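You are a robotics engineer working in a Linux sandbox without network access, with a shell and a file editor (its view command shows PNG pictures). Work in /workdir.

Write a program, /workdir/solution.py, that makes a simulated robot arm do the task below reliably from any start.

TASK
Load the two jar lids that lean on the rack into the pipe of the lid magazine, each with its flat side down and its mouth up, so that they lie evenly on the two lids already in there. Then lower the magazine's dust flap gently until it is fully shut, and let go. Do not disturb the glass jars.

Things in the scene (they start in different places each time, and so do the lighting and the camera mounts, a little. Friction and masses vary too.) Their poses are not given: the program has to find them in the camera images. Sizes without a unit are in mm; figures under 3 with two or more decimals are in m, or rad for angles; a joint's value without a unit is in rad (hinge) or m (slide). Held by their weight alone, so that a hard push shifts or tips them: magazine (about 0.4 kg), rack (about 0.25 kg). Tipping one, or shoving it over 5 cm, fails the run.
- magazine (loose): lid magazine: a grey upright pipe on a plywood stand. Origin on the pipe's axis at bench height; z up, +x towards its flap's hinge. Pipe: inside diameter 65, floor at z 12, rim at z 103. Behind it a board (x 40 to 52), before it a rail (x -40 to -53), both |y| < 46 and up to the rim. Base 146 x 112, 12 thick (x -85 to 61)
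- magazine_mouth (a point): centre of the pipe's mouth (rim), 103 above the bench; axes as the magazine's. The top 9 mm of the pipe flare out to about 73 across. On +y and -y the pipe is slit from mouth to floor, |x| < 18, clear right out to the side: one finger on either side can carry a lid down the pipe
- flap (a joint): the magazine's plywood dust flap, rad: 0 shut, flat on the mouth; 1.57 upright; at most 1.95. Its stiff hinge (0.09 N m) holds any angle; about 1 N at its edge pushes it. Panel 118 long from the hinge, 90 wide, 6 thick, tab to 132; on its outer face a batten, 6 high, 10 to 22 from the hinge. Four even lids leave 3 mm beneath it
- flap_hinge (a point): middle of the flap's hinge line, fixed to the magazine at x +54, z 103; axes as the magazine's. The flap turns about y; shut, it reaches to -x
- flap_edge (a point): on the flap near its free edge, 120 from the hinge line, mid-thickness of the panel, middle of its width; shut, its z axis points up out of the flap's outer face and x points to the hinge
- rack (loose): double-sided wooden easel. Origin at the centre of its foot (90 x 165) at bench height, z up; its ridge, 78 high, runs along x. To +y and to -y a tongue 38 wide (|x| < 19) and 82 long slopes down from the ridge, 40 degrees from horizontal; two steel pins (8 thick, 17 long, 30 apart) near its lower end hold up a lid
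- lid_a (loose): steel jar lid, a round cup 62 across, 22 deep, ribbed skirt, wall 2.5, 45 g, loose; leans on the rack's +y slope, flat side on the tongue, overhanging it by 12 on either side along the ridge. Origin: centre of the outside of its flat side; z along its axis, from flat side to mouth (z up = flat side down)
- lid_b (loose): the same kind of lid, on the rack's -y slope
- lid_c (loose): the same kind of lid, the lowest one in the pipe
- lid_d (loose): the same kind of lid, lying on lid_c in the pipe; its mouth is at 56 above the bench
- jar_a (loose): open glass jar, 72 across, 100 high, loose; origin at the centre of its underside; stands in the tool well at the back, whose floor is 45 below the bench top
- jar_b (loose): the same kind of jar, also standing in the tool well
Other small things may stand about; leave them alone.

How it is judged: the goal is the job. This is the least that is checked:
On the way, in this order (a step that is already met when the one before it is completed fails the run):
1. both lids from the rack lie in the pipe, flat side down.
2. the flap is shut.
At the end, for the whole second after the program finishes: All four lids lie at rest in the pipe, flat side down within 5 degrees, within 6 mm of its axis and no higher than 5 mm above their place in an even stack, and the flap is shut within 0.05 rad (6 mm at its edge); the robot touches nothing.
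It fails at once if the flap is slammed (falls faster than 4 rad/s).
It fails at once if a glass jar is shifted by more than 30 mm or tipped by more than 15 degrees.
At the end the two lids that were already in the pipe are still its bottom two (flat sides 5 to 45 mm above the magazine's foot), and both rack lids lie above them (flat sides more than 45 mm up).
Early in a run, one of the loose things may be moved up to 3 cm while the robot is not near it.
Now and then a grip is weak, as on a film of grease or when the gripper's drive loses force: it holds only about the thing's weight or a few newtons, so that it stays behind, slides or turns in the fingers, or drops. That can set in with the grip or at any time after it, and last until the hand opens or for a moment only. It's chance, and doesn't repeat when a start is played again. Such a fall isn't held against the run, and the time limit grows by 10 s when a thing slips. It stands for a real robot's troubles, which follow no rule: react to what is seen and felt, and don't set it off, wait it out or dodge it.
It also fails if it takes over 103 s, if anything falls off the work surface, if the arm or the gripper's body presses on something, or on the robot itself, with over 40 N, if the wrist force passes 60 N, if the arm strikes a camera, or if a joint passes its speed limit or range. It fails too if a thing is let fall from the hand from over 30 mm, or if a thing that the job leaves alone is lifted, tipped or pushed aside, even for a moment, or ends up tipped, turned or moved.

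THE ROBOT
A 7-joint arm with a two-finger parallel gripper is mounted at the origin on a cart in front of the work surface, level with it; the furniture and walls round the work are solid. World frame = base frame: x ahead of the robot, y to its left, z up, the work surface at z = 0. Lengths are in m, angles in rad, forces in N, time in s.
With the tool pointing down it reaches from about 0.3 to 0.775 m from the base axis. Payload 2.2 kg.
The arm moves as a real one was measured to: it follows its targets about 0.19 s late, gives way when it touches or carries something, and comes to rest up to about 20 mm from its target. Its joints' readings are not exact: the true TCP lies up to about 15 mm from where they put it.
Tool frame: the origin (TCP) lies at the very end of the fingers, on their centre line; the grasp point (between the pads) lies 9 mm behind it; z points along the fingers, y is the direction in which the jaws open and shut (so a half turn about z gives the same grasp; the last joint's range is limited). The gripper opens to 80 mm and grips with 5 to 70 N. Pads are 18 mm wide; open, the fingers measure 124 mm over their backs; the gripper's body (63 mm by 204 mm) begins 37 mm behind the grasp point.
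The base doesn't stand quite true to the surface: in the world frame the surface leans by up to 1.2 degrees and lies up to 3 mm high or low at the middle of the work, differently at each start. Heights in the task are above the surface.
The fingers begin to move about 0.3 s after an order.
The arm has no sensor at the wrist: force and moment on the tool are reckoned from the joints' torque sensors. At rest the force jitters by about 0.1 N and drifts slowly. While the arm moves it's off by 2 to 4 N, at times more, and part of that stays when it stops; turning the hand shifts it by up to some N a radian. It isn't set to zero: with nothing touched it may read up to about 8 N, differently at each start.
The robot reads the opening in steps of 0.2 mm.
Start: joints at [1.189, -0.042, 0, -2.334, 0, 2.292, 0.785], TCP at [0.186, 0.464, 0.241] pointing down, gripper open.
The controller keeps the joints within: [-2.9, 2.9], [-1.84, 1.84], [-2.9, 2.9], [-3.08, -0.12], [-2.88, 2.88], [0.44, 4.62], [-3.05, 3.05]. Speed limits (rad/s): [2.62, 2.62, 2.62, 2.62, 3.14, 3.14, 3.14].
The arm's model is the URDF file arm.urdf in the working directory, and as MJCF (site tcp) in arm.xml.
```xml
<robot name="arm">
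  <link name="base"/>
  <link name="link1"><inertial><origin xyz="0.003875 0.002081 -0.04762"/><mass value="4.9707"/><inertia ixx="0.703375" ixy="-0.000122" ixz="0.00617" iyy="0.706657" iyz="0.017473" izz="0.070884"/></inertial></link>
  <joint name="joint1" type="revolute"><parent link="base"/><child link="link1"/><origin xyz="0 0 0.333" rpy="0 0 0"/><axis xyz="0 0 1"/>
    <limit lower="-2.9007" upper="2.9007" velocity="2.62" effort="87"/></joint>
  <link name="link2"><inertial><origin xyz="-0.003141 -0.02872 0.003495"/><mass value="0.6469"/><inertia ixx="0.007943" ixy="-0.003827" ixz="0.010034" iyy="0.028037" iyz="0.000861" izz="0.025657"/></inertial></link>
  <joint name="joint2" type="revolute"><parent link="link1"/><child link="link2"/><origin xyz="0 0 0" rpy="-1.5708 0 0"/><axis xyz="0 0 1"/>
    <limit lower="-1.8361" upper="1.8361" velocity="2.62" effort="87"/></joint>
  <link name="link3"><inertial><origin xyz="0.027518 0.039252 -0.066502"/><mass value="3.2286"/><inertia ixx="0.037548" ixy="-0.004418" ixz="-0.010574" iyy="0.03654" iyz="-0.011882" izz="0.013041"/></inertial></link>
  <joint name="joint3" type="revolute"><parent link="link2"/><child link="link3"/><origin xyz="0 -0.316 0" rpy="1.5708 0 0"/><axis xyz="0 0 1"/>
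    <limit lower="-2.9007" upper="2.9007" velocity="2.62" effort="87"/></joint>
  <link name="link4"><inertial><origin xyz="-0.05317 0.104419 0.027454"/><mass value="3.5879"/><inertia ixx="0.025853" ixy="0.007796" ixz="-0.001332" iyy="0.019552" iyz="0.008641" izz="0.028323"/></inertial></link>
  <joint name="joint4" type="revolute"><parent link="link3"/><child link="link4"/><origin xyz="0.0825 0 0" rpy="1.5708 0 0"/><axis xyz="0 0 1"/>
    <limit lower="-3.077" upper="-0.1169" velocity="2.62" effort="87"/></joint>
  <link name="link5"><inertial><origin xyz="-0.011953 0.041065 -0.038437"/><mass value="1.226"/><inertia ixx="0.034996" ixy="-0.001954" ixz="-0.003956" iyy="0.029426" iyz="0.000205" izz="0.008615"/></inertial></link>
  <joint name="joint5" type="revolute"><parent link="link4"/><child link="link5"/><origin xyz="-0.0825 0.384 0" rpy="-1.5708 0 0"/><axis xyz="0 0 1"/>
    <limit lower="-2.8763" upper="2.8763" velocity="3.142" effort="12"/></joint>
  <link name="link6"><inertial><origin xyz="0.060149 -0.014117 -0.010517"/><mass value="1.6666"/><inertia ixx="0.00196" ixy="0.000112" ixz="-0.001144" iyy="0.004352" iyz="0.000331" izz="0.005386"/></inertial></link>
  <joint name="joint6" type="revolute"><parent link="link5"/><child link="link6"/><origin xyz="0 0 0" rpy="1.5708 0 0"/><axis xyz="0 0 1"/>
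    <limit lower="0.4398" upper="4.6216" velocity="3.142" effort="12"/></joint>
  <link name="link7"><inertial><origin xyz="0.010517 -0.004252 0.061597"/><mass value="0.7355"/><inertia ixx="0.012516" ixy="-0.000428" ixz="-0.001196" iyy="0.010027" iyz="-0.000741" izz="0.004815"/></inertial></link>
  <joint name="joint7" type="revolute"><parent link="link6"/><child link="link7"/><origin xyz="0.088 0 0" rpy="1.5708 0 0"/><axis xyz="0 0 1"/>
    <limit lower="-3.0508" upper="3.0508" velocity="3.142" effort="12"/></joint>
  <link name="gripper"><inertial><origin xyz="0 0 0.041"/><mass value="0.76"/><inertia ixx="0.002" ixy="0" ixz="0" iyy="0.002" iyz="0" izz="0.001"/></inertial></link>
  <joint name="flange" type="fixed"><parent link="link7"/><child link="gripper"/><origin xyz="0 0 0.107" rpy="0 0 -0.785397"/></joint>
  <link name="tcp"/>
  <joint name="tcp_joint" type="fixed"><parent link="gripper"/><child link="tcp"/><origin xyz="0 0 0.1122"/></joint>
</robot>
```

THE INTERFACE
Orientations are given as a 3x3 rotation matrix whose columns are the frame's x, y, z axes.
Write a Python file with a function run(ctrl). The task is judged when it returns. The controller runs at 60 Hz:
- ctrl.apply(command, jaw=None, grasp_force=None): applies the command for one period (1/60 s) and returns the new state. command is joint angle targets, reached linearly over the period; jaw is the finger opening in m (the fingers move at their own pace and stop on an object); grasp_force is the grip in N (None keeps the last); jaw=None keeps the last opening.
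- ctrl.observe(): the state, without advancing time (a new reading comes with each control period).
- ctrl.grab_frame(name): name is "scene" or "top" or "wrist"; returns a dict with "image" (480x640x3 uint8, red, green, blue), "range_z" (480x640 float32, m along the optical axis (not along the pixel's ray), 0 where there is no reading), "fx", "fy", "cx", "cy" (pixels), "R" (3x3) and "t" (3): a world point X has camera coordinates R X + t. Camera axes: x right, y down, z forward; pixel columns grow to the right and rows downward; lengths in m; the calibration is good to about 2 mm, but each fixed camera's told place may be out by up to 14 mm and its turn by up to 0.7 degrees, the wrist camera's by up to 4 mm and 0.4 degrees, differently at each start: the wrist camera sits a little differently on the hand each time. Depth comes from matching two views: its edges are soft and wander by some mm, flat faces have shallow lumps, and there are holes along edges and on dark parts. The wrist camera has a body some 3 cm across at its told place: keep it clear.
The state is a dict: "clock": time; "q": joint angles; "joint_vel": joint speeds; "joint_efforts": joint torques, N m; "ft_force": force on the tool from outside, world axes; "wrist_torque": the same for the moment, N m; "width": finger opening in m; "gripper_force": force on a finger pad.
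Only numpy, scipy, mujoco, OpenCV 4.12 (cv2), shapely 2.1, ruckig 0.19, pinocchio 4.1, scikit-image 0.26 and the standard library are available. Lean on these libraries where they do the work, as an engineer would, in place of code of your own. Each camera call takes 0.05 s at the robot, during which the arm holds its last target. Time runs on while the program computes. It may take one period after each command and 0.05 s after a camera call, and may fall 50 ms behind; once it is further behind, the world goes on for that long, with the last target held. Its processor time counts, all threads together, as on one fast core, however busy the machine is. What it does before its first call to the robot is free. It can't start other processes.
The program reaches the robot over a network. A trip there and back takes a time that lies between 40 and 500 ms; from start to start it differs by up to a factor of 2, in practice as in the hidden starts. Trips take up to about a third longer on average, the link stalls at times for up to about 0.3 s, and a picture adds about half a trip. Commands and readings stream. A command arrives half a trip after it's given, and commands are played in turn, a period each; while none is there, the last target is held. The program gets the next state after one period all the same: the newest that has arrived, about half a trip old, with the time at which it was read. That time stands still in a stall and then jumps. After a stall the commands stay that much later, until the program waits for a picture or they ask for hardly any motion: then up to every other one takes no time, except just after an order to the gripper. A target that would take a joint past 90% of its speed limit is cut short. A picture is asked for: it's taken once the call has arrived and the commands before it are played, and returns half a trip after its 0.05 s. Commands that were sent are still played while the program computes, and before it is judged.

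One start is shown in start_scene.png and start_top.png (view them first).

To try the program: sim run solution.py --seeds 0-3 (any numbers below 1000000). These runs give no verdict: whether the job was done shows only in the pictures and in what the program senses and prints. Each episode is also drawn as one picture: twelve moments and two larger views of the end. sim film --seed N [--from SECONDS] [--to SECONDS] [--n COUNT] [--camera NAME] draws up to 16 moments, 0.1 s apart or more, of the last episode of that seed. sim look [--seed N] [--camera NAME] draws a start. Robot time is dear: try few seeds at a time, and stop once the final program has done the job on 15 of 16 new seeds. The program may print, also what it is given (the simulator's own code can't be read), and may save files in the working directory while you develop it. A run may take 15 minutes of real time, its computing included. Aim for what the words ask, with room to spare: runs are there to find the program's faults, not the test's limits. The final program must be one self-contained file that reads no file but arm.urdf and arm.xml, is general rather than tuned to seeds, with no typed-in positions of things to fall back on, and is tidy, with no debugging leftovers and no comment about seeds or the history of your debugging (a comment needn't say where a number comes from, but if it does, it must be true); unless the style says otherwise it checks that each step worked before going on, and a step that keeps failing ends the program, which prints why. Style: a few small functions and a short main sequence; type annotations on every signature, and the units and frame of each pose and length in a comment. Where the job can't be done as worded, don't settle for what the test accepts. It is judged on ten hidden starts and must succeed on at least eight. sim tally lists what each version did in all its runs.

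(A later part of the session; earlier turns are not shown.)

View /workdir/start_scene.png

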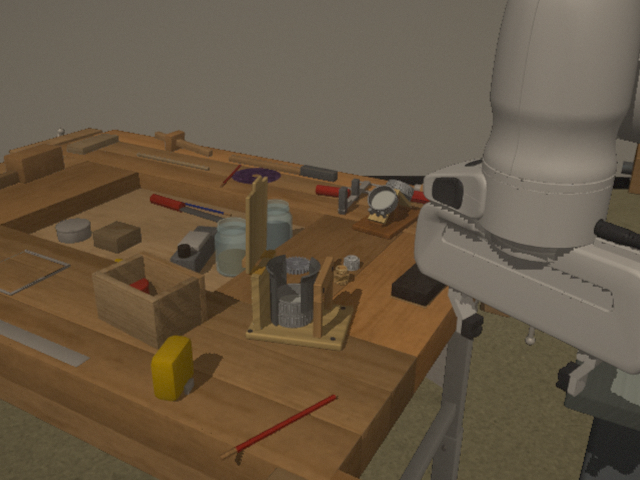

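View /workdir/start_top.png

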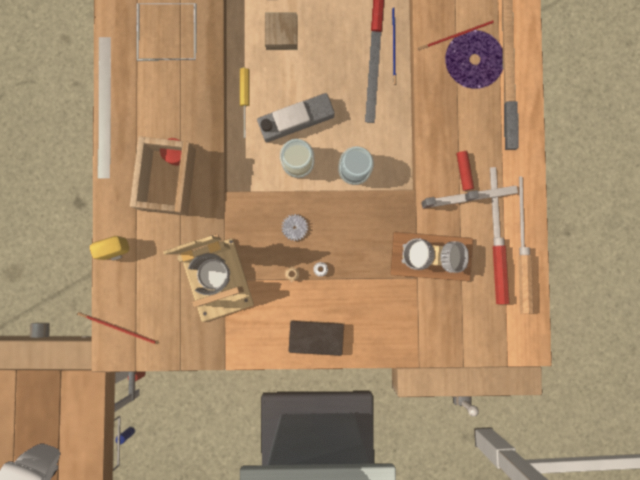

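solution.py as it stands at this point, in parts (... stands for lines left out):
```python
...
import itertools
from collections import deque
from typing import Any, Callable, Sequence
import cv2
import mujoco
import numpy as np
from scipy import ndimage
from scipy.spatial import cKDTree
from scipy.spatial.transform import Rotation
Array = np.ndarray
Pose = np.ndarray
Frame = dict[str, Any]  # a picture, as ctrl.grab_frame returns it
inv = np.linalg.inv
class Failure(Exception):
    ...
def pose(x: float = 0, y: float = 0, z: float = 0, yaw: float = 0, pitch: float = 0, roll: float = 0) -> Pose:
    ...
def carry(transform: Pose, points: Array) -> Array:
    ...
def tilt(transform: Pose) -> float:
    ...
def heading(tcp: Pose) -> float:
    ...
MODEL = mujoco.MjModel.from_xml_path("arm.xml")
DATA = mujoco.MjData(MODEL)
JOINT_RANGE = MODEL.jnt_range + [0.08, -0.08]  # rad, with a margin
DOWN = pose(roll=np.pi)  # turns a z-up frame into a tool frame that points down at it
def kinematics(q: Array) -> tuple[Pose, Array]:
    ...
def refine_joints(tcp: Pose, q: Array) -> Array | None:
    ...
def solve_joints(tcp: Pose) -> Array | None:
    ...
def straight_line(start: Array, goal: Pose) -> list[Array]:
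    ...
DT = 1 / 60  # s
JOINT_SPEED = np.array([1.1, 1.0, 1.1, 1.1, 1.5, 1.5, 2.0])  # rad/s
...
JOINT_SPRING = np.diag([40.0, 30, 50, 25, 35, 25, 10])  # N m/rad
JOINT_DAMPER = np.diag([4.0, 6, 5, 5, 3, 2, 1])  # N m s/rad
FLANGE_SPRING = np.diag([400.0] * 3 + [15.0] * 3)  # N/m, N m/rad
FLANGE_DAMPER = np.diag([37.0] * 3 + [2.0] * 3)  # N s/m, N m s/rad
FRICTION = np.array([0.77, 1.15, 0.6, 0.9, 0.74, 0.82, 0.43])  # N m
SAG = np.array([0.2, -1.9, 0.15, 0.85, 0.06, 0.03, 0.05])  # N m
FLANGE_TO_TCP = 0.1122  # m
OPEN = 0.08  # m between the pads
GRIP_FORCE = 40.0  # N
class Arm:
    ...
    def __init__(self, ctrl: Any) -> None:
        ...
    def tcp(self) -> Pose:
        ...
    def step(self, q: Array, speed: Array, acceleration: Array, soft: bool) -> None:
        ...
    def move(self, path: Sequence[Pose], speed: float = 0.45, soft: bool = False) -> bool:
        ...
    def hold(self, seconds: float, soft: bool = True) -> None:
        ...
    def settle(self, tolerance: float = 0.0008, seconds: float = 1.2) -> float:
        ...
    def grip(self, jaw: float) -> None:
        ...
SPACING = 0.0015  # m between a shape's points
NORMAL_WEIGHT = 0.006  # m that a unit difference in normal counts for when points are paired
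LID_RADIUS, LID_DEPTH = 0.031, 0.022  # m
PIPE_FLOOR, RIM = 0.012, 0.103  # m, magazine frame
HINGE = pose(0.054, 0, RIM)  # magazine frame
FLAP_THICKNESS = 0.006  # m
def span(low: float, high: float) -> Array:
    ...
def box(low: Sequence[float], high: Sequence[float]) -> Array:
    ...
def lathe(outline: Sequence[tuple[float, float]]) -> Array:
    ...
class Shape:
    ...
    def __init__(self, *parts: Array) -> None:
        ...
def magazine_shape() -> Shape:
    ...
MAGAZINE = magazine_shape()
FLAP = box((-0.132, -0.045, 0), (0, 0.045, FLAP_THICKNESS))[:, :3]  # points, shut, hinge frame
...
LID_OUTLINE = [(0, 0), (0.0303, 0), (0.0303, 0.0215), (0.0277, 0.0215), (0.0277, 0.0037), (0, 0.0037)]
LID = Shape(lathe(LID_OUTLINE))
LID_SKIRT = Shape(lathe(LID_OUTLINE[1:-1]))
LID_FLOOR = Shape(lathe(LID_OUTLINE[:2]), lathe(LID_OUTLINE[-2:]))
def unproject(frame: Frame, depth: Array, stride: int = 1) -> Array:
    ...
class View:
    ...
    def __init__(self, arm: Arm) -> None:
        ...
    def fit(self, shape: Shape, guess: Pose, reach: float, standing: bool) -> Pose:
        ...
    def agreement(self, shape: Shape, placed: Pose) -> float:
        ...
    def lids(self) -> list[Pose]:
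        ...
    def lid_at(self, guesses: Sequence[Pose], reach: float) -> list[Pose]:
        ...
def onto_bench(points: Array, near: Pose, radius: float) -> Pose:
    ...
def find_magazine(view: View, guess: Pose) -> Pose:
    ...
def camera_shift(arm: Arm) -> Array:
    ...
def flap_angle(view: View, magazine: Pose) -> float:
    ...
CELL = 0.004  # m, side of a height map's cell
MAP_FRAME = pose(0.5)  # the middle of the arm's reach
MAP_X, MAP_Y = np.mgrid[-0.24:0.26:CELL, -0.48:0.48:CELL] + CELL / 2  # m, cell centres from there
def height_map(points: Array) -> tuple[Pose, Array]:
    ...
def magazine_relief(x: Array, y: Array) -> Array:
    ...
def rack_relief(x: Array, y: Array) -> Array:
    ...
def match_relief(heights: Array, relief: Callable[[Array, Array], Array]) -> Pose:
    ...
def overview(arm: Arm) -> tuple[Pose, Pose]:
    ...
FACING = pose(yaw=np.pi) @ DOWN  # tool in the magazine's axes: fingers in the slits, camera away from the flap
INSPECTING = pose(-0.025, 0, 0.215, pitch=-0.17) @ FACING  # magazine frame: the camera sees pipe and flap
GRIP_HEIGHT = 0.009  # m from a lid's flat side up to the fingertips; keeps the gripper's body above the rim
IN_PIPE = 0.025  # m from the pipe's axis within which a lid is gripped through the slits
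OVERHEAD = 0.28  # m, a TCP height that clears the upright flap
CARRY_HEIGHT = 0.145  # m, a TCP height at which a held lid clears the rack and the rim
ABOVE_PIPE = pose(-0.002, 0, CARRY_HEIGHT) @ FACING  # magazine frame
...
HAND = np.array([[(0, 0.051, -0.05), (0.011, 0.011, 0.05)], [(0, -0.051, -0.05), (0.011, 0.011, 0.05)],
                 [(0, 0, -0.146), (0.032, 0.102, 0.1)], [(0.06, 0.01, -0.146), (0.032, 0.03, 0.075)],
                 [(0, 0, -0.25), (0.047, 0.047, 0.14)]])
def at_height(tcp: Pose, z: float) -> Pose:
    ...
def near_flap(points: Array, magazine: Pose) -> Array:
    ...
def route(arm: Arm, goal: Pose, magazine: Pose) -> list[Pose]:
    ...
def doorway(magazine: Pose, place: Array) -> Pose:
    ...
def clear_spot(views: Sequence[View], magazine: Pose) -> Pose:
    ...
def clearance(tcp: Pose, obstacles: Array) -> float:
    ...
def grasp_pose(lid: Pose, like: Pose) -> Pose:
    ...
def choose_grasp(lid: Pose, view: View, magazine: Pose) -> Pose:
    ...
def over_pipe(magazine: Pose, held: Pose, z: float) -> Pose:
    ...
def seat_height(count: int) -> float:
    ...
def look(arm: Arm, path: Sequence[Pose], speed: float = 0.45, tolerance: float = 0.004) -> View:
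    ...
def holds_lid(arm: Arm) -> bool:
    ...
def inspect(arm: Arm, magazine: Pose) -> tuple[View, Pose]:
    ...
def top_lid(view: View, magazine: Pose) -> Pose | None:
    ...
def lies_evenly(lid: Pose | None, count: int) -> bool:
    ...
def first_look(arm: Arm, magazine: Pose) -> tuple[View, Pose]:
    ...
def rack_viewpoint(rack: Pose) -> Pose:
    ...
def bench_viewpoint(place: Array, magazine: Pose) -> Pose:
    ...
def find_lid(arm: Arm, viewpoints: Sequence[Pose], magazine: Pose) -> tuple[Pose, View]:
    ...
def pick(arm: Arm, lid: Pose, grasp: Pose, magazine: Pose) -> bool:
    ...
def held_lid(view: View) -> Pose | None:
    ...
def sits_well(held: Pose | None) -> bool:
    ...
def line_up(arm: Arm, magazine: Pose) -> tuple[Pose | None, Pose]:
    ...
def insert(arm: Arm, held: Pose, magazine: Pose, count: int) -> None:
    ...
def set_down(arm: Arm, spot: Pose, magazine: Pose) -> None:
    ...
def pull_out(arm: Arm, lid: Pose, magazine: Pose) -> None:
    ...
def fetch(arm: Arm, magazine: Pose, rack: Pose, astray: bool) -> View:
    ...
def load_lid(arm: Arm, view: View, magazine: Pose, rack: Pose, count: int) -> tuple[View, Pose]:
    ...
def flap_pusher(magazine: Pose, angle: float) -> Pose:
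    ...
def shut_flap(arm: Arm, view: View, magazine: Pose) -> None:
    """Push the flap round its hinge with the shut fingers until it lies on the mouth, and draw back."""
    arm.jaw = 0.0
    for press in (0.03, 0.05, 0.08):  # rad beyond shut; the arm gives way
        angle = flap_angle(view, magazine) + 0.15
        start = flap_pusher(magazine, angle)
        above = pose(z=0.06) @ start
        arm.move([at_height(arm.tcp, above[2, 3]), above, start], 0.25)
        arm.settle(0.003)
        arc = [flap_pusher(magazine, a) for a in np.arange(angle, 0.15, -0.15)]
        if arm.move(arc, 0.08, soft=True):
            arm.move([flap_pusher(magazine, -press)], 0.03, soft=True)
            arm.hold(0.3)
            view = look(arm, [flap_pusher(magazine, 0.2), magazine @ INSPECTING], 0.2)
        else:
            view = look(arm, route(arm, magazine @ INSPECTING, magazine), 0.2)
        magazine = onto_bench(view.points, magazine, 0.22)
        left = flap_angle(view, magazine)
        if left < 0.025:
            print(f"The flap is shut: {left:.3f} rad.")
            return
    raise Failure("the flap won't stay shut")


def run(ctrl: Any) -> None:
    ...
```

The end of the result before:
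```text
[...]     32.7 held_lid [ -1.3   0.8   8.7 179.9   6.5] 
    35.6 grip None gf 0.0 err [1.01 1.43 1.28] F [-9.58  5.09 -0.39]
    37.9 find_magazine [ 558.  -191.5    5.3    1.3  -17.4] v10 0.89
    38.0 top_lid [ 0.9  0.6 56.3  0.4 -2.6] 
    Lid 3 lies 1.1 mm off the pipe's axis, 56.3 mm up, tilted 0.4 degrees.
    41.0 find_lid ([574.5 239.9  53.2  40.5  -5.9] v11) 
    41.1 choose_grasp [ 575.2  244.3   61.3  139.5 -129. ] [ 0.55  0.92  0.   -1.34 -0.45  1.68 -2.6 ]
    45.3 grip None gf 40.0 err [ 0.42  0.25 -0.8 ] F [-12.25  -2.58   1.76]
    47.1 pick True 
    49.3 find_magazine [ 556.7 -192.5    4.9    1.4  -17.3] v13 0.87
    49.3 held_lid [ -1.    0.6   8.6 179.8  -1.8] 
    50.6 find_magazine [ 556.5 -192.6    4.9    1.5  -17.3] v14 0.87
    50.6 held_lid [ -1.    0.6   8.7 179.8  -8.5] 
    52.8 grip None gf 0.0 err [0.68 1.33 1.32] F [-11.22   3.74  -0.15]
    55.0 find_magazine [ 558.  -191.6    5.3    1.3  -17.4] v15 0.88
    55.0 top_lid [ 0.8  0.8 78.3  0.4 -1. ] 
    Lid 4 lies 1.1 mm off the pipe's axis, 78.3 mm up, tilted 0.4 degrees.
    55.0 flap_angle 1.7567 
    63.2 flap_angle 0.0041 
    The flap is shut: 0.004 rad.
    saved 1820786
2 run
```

```bash
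cd /workdir; sed -i 's/for press in (0.03, 0.05, 0.08)/for press in (0.045, 0.065, 0.085)/' solution.py; cat solution.py devtail.py - > dev_move.py <<'E'
_ll=load_lid
def load_lid(arm,view,magazine,rack,count):
    if count==3: raise Failure('test over')
    h=np.degrees(heading(magazine));d=pose(.03,0) if h>10 else pose(-.021,.021,0,.08) if h<-10 else pose(0,-.03)
    return _ll(arm,view,magazine@d,rack@pose(.02,.022),count)
E
sim run dev_move.py --seeds 22-23 > out.txt; sim run dev_move.py --seeds 8 >> out.txt; grep -vE "camera_shift|drawn|printed" out.txt | head -150
```

```text
seed 22: ran (24.81 s, 1.07 s of it while the program computed)
  peaks (forces smoothed over 0.04 s; joint_speed as a share of its limit): {'wrist_N': 3.68, 'joint_speed': 0.65}
    0.7 overview ([526.  186.    1.4   0.2  18. ] [ 534.  -178.     2.     0.2    6. ]) 
    3.6 find_magazine [532.9 179.6  -0.4   0.5  18.5] v1 0.90
    3.7 top_lid [-1.1  0.8 34.3  1.1  1.7] 
    6.7 find_lid ([ 533.7 -152.8   54.    41.    -2.1] v2) 
    6.8 choose_grasp [ 533.4 -145.4   59.5  139.    87.1] [-0.12  0.5   0.   -2.17 -1.22  2.38  0.16]
    11.2 grip None gf 39.6 err [0.18 0.1  0.11] F [ 1.27 -2.45 -1.56]
    13.1 pick True 
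    15.6 find_magazine [536.7 179.1  -0.8   0.8  20.3] v4 0.84
    15.6 held_lid [ -2.4   0.9   9.4 179.9  -7.2] 
    17.9 find_magazine [538.  179.6  -0.8   0.7  21.1] v5 0.87
    18.0 held_lid [ -2.6   0.9   9.3 179.8   3. ] 
    20.9 grip None gf 0.0 err [0.   1.73 1.05] F [ 1.14 -0.56 -3.54]
    23.4 find_magazine [538.  180.7  -0.5   0.5  21.1] v6 0.88
    23.4 top_lid [-0.2  1.  56.2  0.6 -6.3] 
    Lid 3 lies 1.0 mm off the pipe's axis, 56.2 mm up, tilted 0.6 degrees.
    Stopped: test over.
    saved 145894
seed 23: ran (24.87 s, 1.19 s of it while the program computed)
  peaks (forces smoothed over 0.04 s; joint_speed as a share of its limit): {'wrist_N': 4.31, 'joint_speed': 0.65}
    0.5 overview ([ 554.  -194.     9.     0.6  -18. ] [566.  214.    5.4   0.6 -18. ]) 
    3.3 find_magazine [ 557.8 -191.9    5.2    1.3  -17.6] v1 0.90
    3.4 top_lid [-0.5  1.1 34.3  1.  -2.5] 
    5.9 find_lid ([557.5 184.5  54.   37.7  -4.6] v2) 
    6.1 choose_grasp [556.4 180.7  62.4 142.3  68.3] [ 0.24  0.51  0.   -2.14  1.39  2.58 -1.43]
    11.2 grip None gf 39.4 err [-0.03 -0.55  0.79] F [-3.34  0.15  4.11]
    13.2 pick True 
    15.8 find_magazine [ 556.6 -192.4    5.2    1.4  -17.4] v4 0.90
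    15.8 held_lid [ -1.3   0.6   9.9 179.9  -3. ] 
    18.2 find_magazine [ 556.5 -192.7    4.9    1.4  -17.5] v5 0.88
    18.2 held_lid [ -1.3   0.5   9.9 179.9 -11.4] 
    20.9 grip None gf 0.0 err [0.99 1.42 1.3 ] F [-8.03  4.63  0.37]
    23.4 find_magazine [ 558.  -191.6    5.3    1.3  -17.5] v6 0.89
    23.5 top_lid [ 1.   0.8 56.3  0.3 -3.5] 
    Lid 3 lies 1.3 mm off the pipe's axis, 56.3 mm up, tilted 0.3 degrees.
    Stopped: test over.
    saved 1736266
2 run
seed 8: ran (22.77 s, 1.0 s of it while the program computed)
  peaks (forces smoothed over 0.04 s; joint_speed as a share of its limit): {'wrist_N': 3.12, 'joint_speed': 0.65}
    0.5 overview ([ 574.  -230.     8.6    0.3   -6. ] [526.  242.    8.6   0.3  12. ]) 
    3.8 find_magazine [ 577.6 -229.1    2.8    0.4   -8.6] v1 0.88
    3.9 top_lid [-0.7 -0.1 34.1  0.6 -2.3] 
    6.7 find_lid ([535.5 212.2  55.1  37.9   4.4] v2) 
    6.8 choose_grasp [536.3 208.3  63.4 142.1  99.5] [ 0.22  0.55  0.   -2.05  1.01  2.33 -1.55]
    10.3 grip None gf 40.0 err [ 0.11  0.29 -0.39] F [ 1.51 -0.06 -1.12]
    12.1 pick True 
    14.6 find_magazine [ 577.  -230.4    2.     0.7   -8.2] v4 0.84
    14.6 held_lid [ -1.    0.5   9.  179.9  -1.2] 
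    16.1 find_magazine [ 577.3 -229.4    2.1    0.7   -8.5] v5 0.85
    16.1 held_lid [ -1.1   0.4   8.9 179.9 -12.1] 
    19.0 grip None gf 0.0 err [0.52 0.32 1.32] F [7.59 2.34 0.84]
    21.4 find_magazine [ 577.8 -228.9    2.8    0.4   -8.4] v6 0.87
    21.4 top_lid [ 0.7 -0.4 55.9  0.1 -0.8] 
    Lid 3 lies 0.8 mm off the pipe's axis, 55.9 mm up, tilted 0.1 degrees.
    Stopped: test over.
    saved 539276
1 run
```

```bash
cd /workdir; python3 - <<'E'
import ast,re
src=open('solution.py').read();t=ast.parse(src)
for n in ast.walk(t):
    if isinstance(n,ast.FunctionDef):
        if n.returns is None or any(a.annotation is None and a.arg!='self' for a in n.args.args): print('annot',n.name)
names=[n.name for n in ast.walk(t) if isinstance(n,(ast.FunctionDef,ast.ClassDef))]+re.findall(r'^([A-Z_]+) =',src,re.M)+['itertools','deque','Callable','cv2']
print('unused',[n for n in names if len(re.findall(r'\b'+n+r'\b',src))<2],[i+1 for i,l in enumerate(src.split('\n')) if len(l)>120],src.count('\n'))
E
sim run solution.py --seeds 101-108 | grep -v printed
```

```text
unused ['run'] [] 834
seed 101: ran (47.81 s, 2.02 s of it while the program computed)
  peaks (forces smoothed over 0.04 s; joint_speed as a share of its limit): {'wrist_N': 4.93, 'joint_speed': 0.65}
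    Lid 3 lies 0.6 mm off the pipe's axis, 55.8 mm up, tilted 0.4 degrees.
    Lid 4 lies 1.6 mm off the pipe's axis, 77.7 mm up, tilted 0.7 degrees.
    The flap is shut: -0.005 rad.
seed 102: ran (49.09 s, 1.86 s of it while the program computed)
  peaks (forces smoothed over 0.04 s; joint_speed as a share of its limit): {'wrist_N': 4.03, 'joint_speed': 0.65}
    Lid 3 lies 1.1 mm off the pipe's axis, 56.1 mm up, tilted 0.3 degrees.
    Lid 4 lies 1.3 mm off the pipe's axis, 78.1 mm up, tilted 0.7 degrees.
    The flap is shut: -0.002 rad.
seed 103: ran (48.5 s, 1.84 s of it while the program computed)
  peaks (forces smoothed over 0.04 s; joint_speed as a share of its limit): {'wrist_N': 7.8, 'joint_speed': 0.65}
    Lid 3 lies 1.8 mm off the pipe's axis, 56.2 mm up, tilted 0.1 degrees.
    Lid 4 lies 1.5 mm off the pipe's axis, 78.3 mm up, tilted 0.4 degrees.
    The flap is shut: 0.003 rad.
seed 104: ran (48.43 s, 2.37 s of it while the program computed)
  peaks (forces smoothed over 0.04 s; joint_speed as a share of its limit): {'wrist_N': 5.09, 'joint_speed': 0.65}
    Lid 3 lies 0.6 mm off the pipe's axis, 56.0 mm up, tilted 0.5 degrees.
    Lid 4 lies 0.2 mm off the pipe's axis, 77.9 mm up, tilted 0.4 degrees.
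    The flap is shut: -0.004 rad.
seed 105: ran (51.67 s, 2.26 s of it while the program computed)
  peaks (forces smoothed over 0.04 s; joint_speed as a share of its limit): {'wrist_N': 6.08, 'joint_speed': 0.66}
    Lid 3 lies 1.0 mm off the pipe's axis, 56.0 mm up, tilted 0.3 degrees.
    Lid 4 lies 0.8 mm off the pipe's axis, 78.0 mm up, tilted 0.6 degrees.
    The flap is shut: -0.003 rad.
seed 106: ran (47.24 s, 1.97 s of it while the program computed)
  peaks (forces smoothed over 0.04 s; joint_speed as a share of its limit): {'wrist_N': 5.4, 'joint_speed': 0.65}
    Lid 3 lies 0.7 mm off the pipe's axis, 56.0 mm up, tilted 0.3 degrees.
    Lid 4 lies 0.9 mm off the pipe's axis, 78.0 mm up, tilted 0.5 degrees.
    The flap is shut: 0.000 rad.
seed 107: ran (63.8 s, 2.82 s of it while the program computed)
  peaks (forces smoothed over 0.04 s; joint_speed as a share of its limit): {'wrist_N': 5.43, 'joint_speed': 0.65}
    Lid 3 lies 1.7 mm off the pipe's axis, 56.3 mm up, tilted 0.4 degrees.
    The lid didn't come along; trying again.
    Lid 4 lies 1.7 mm off the pipe's axis, 78.3 mm up, tilted 0.3 degrees.
    The flap is shut: 0.003 rad.
seed 108: ran (55.23 s, 2.14 s of it while the program computed)
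  peaks (forces smoothed over 0.04 s; joint_speed as a share of its limit): {'wrist_N': 4.77, 'joint_speed': 0.65}
    Lid 3 lies 1.9 mm off the pipe's axis, 55.9 mm up, tilted 0.4 degrees.
    Lid 4 lies 1.2 mm off the pipe's axis, 77.8 mm up, tilted 0.5 degrees.
    The flap is shut: -0.002 rad.
seed 101 drawn, picture: /workdir/pics/film_48_101.png
seed 102 drawn, picture: /workdir/pics/film_48_102.png
seed 103 drawn, picture: /workdir/pics/film_48_103.png
seed 104 drawn, picture: /workdir/pics/film_48_104.png
seed 105 drawn, picture: /workdir/pics/film_48_105.png
seed 106 drawn, picture: /workdir/pics/film_48_106.png
seed 107 drawn, picture: /workdir/pics/film_48_107.png
seed 108 drawn, picture: /workdir/pics/film_48_108.png
8 run
```

```bash
cd /workdir; sim run solution.py --seeds 109-116 | grep -v printed; sim film --seed 107 --from 27 --to 42 --n 16
```

```text
seed 109: ran (47.03 s, 1.71 s of it while the program computed)
  peaks (forces smoothed over 0.04 s; joint_speed as a share of its limit): {'wrist_N': 6.94, 'joint_speed': 0.65}
    Lid 3 lies 1.2 mm off the pipe's axis, 56.0 mm up, tilted 0.5 degrees.
    Lid 4 lies 2.0 mm off the pipe's axis, 78.0 mm up, tilted 0.6 degrees.
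    The flap is shut: -0.002 rad.
seed 110: ran (47.63 s, 1.86 s of it while the program computed)
  peaks (forces smoothed over 0.04 s; joint_speed as a share of its limit): {'wrist_N': 5.57, 'joint_speed': 0.65}
    Lid 3 lies 0.9 mm off the pipe's axis, 56.0 mm up, tilted 0.2 degrees.
    Lid 4 lies 1.2 mm off the pipe's axis, 78.0 mm up, tilted 0.1 degrees.
    The flap is shut: 0.000 rad.
seed 111: ran (64.23 s, 2.2 s of it while the program computed)
  peaks (forces smoothed over 0.04 s; joint_speed as a share of its limit): {'wrist_N': 3.64, 'joint_speed': 0.65}
    The lid didn't come along; trying again.
    Lid 3 lies 1.9 mm off the pipe's axis, 55.8 mm up, tilted 0.5 degrees.
    Lid 4 lies 1.5 mm off the pipe's axis, 77.7 mm up, tilted 0.5 degrees.
    The flap is shut: -0.007 rad.
seed 112: ran (49.23 s, 2.06 s of it while the program computed)
  peaks (forces smoothed over 0.04 s; joint_speed as a share of its limit): {'wrist_N': 10.14, 'joint_speed': 0.65}
    Lid 3 lies 1.4 mm off the pipe's axis, 56.2 mm up, tilted 0.3 degrees.
    Lid 4 lies 1.2 mm off the pipe's axis, 78.2 mm up, tilted 0.3 degrees.
    The flap is shut: 0.002 rad.
seed 113: ran (47.53 s, 1.9 s of it while the program computed)
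  peaks (forces smoothed over 0.04 s; joint_speed as a share of its limit): {'wrist_N': 9.11, 'joint_speed': 0.65}
    Lid 3 lies 0.9 mm off the pipe's axis, 56.5 mm up, tilted 0.4 degrees.
    Lid 4 lies 1.3 mm off the pipe's axis, 78.6 mm up, tilted 0.7 degrees.
    The flap is shut: 0.008 rad.
seed 114: ran (46.4 s, 1.71 s of it while the program computed)
  peaks (forces smoothed over 0.04 s; joint_speed as a share of its limit): {'wrist_N': 5.32, 'joint_speed': 0.65}
    Lid 3 lies 0.9 mm off the pipe's axis, 56.0 mm up, tilted 0.3 degrees.
    Lid 4 lies 0.8 mm off the pipe's axis, 77.9 mm up, tilted 0.4 degrees.
    The flap is shut: -0.003 rad.
seed 115: ran (49.93 s, 2.38 s of it while the program computed)
  peaks (forces smoothed over 0.04 s; joint_speed as a share of its limit): {'wrist_N': 5.13, 'joint_speed': 0.64}
    Lid 3 lies 0.8 mm off the pipe's axis, 56.0 mm up, tilted 0.1 degrees.
    Lid 4 lies 0.6 mm off the pipe's axis, 78.0 mm up, tilted 0.1 degrees.
    The flap is shut: -0.003 rad.
seed 116: ran (50.99 s, 1.83 s of it while the program computed)
  peaks (forces smoothed over 0.04 s; joint_speed as a share of its limit): {'wrist_N': 3.23, 'joint_speed': 0.66}
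    Lid 3 lies 0.8 mm off the pipe's axis, 55.9 mm up, tilted 0.2 degrees.
    Lid 4 lies 1.4 mm off the pipe's axis, 77.7 mm up, tilted 0.3 degrees.
    The flap is shut: -0.005 rad.
seed 109 drawn, picture: /workdir/pics/film_56_109.png
seed 110 drawn, picture: /workdir/pics/film_56_110.png
seed 111 drawn, picture: /workdir/pics/film_56_111.png
seed 112 drawn, picture: /workdir/pics/film_56_112.png
seed 113 drawn, picture: /workdir/pics/film_56_113.png
seed 114 drawn, picture: /workdir/pics/film_56_114.png
seed 115 drawn, picture: /workdir/pics/film_56_115.png
seed 116 drawn, picture: /workdir/pics/film_56_116.png
8 run
picture: /workdir/pics/part_3_107.png
```

```bash
cd /workdir; python3 -c "
import cv2,numpy as np,glob
im=[cv2.resize(cv2.imread(glob.glob(f'pics/film_*_{s}.png')[0])[675:],None,fx=.5,fy=.5,interpolation=cv2.INTER_AREA) for s in range(101,117)]
im+=[im[0]*0]*2
cv2.imwrite('m.png',np.vstack([np.hstack(im[i:i+3]) for i in range(0,18,3)]))"; sim film --seed 111 --from 9.5 --to 27 --n 16 --camera wrist; sim film --seed 107 --from 27 --to 44 --n 16 --camera wrist; sim tally | tail -30
```

View /workdir/m.png

View /workdir/pics/part_4_111.png

View /workdir/pics/part_5_107.png

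```text
picture: /workdir/pics/part_4_111.png
picture: /workdir/pics/part_5_107.png
versions 1-2: 8 runs
version 3, dev.py: 2 runs, on seeds 1-2; peak wrist force 3 N, highest fall 0 mm, largest shift of a thing to be left alone 0 mm
version 4, dev.py: 3 runs, on seeds 2-4; peak wrist force 6 N, highest fall 0 mm, largest shift of a thing to be left alone 2 mm
version 5, dev_force.py: 2 runs, on seeds 5-6; peak wrist force 4 N, highest fall 0 mm, largest shift of a thing to be left alone 3 mm
version 6, dev.py: 8 runs, on seeds 7-14; peak wrist force 6 N, highest fall 0 mm, largest shift of a thing to be left alone 0 mm
version 7, dev_drop.py: 3 runs, on seeds 1-3; peak wrist force 13 N, highest fall 78 mm, largest shift of a thing to be left alone 3 mm
version 8, dev_drop.py: 3 runs, on seeds 1-3; peak wrist force 3 N, highest fall 0 mm, largest shift of a thing to be left alone 0 mm
version 9, dev_drop.py: 3 runs, on seeds 1-3; peak wrist force 3 N, highest fall 40 mm, largest shift of a thing to be left alone 2 mm
version 10, dev.py: 1 runs, on seeds 28; peak wrist force 8 N, highest fall 0 mm, largest shift of a thing to be left alone 0 mm
version 11, dev_turn.py: 2 runs, on seeds 22-23; peak wrist force 4 N, highest fall 0 mm, largest shift of a thing to be left alone 0 mm
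version 12, dev_turn.py: 2 runs, on seeds 22-23; peak wrist force 6 N, highest fall 2 mm, largest shift of a thing to be left alone 1 mm
version 13, dev_move.py: 3 runs, on seeds 8,22-23; peak wrist force 4 N, highest fall 0 mm, largest shift of a thing to be left alone 1 mm
version 14, solution.py as it stands: 16 runs, on seeds 101-116; peak wrist force 10 N, highest fall 0 mm, largest shift of a thing to be left alone 1 mm
```

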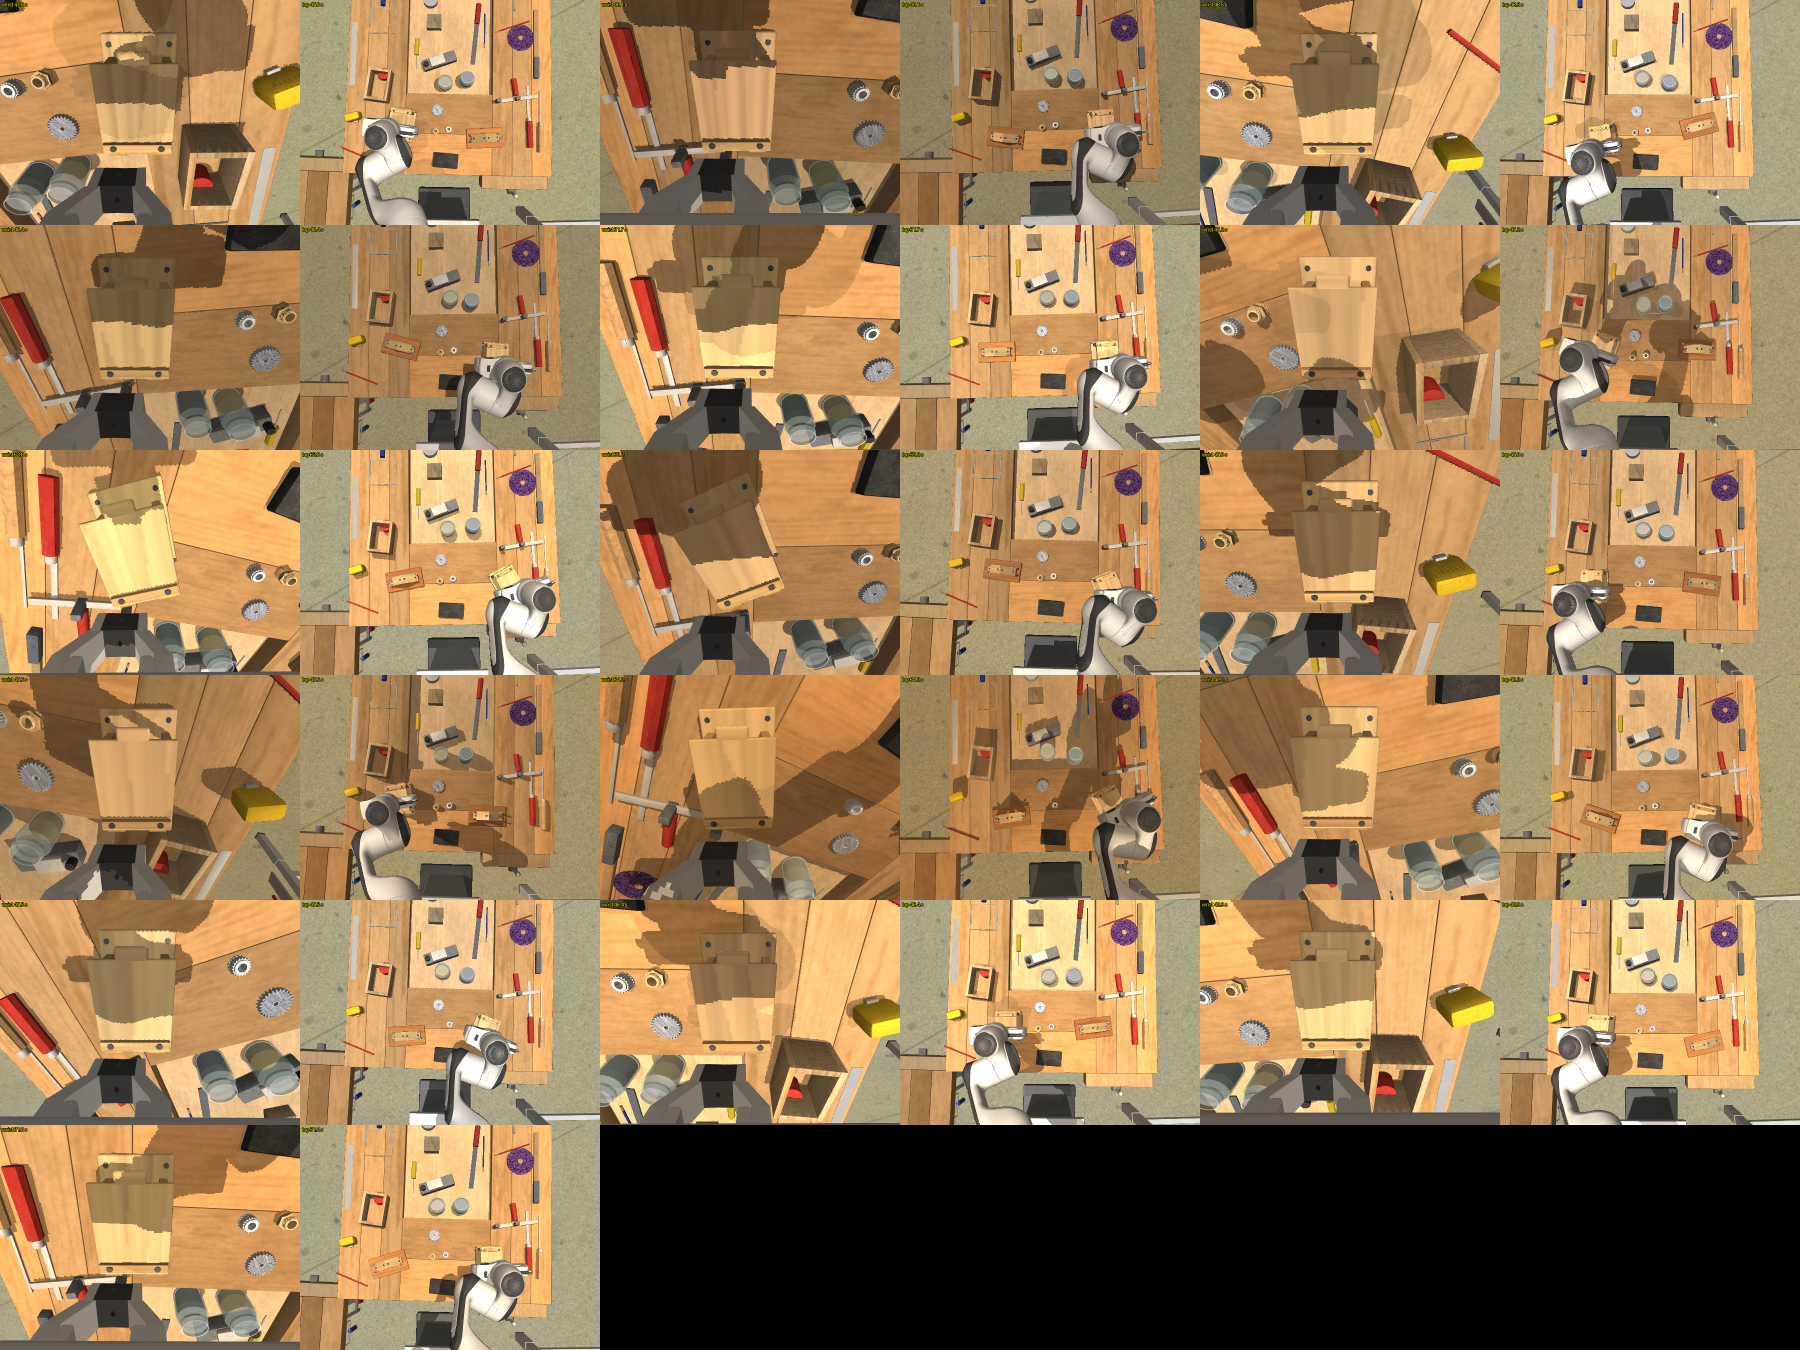

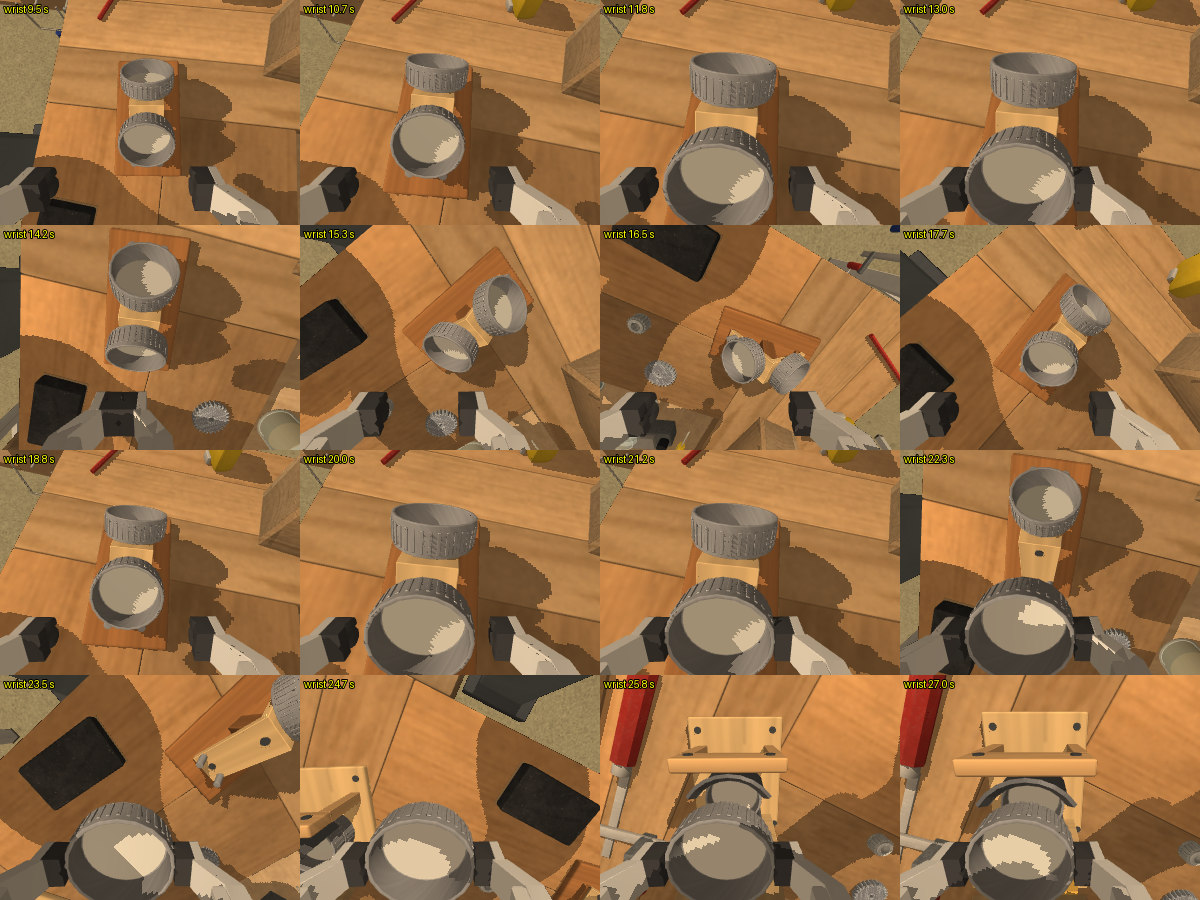

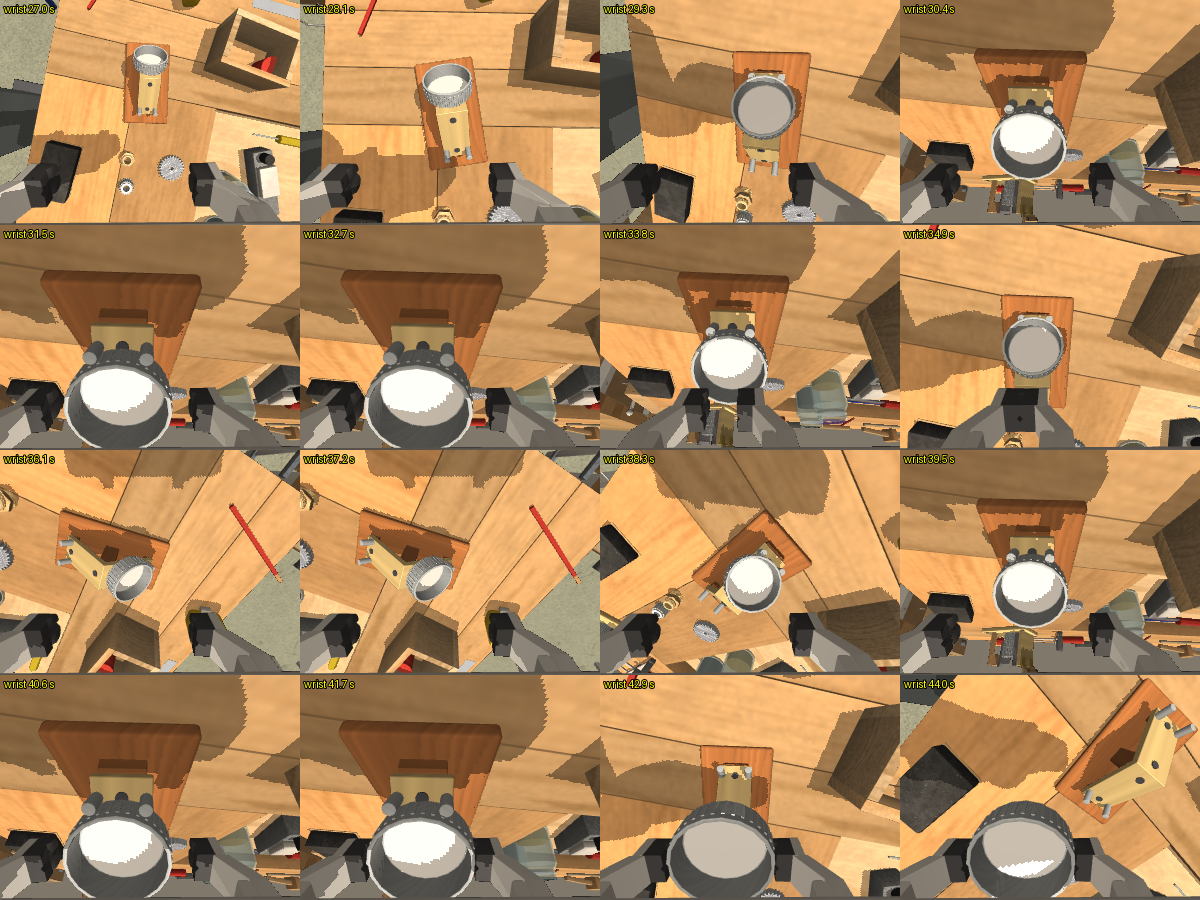

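```bash
cd /workdir; mkdir -p scratch; mv a?.py t*.py dev*.py probe?.py lib.py fit.py armsim.py droptail.py m*.png w.png out.txt looks.txt old data scratch/ 2>/dev/null; rm -rf __pycache__; ls; sim tally | tail -1
```

```text
arm.urdf
arm.xml
pics
scratch
solution.py
start_scene.png
start_top.png
version 14, solution.py as it stands: 16 runs, on seeds 101-116; peak wrist force 10 N, highest fall 0 mm, largest shift of a thing to be left alone 1 mm
```

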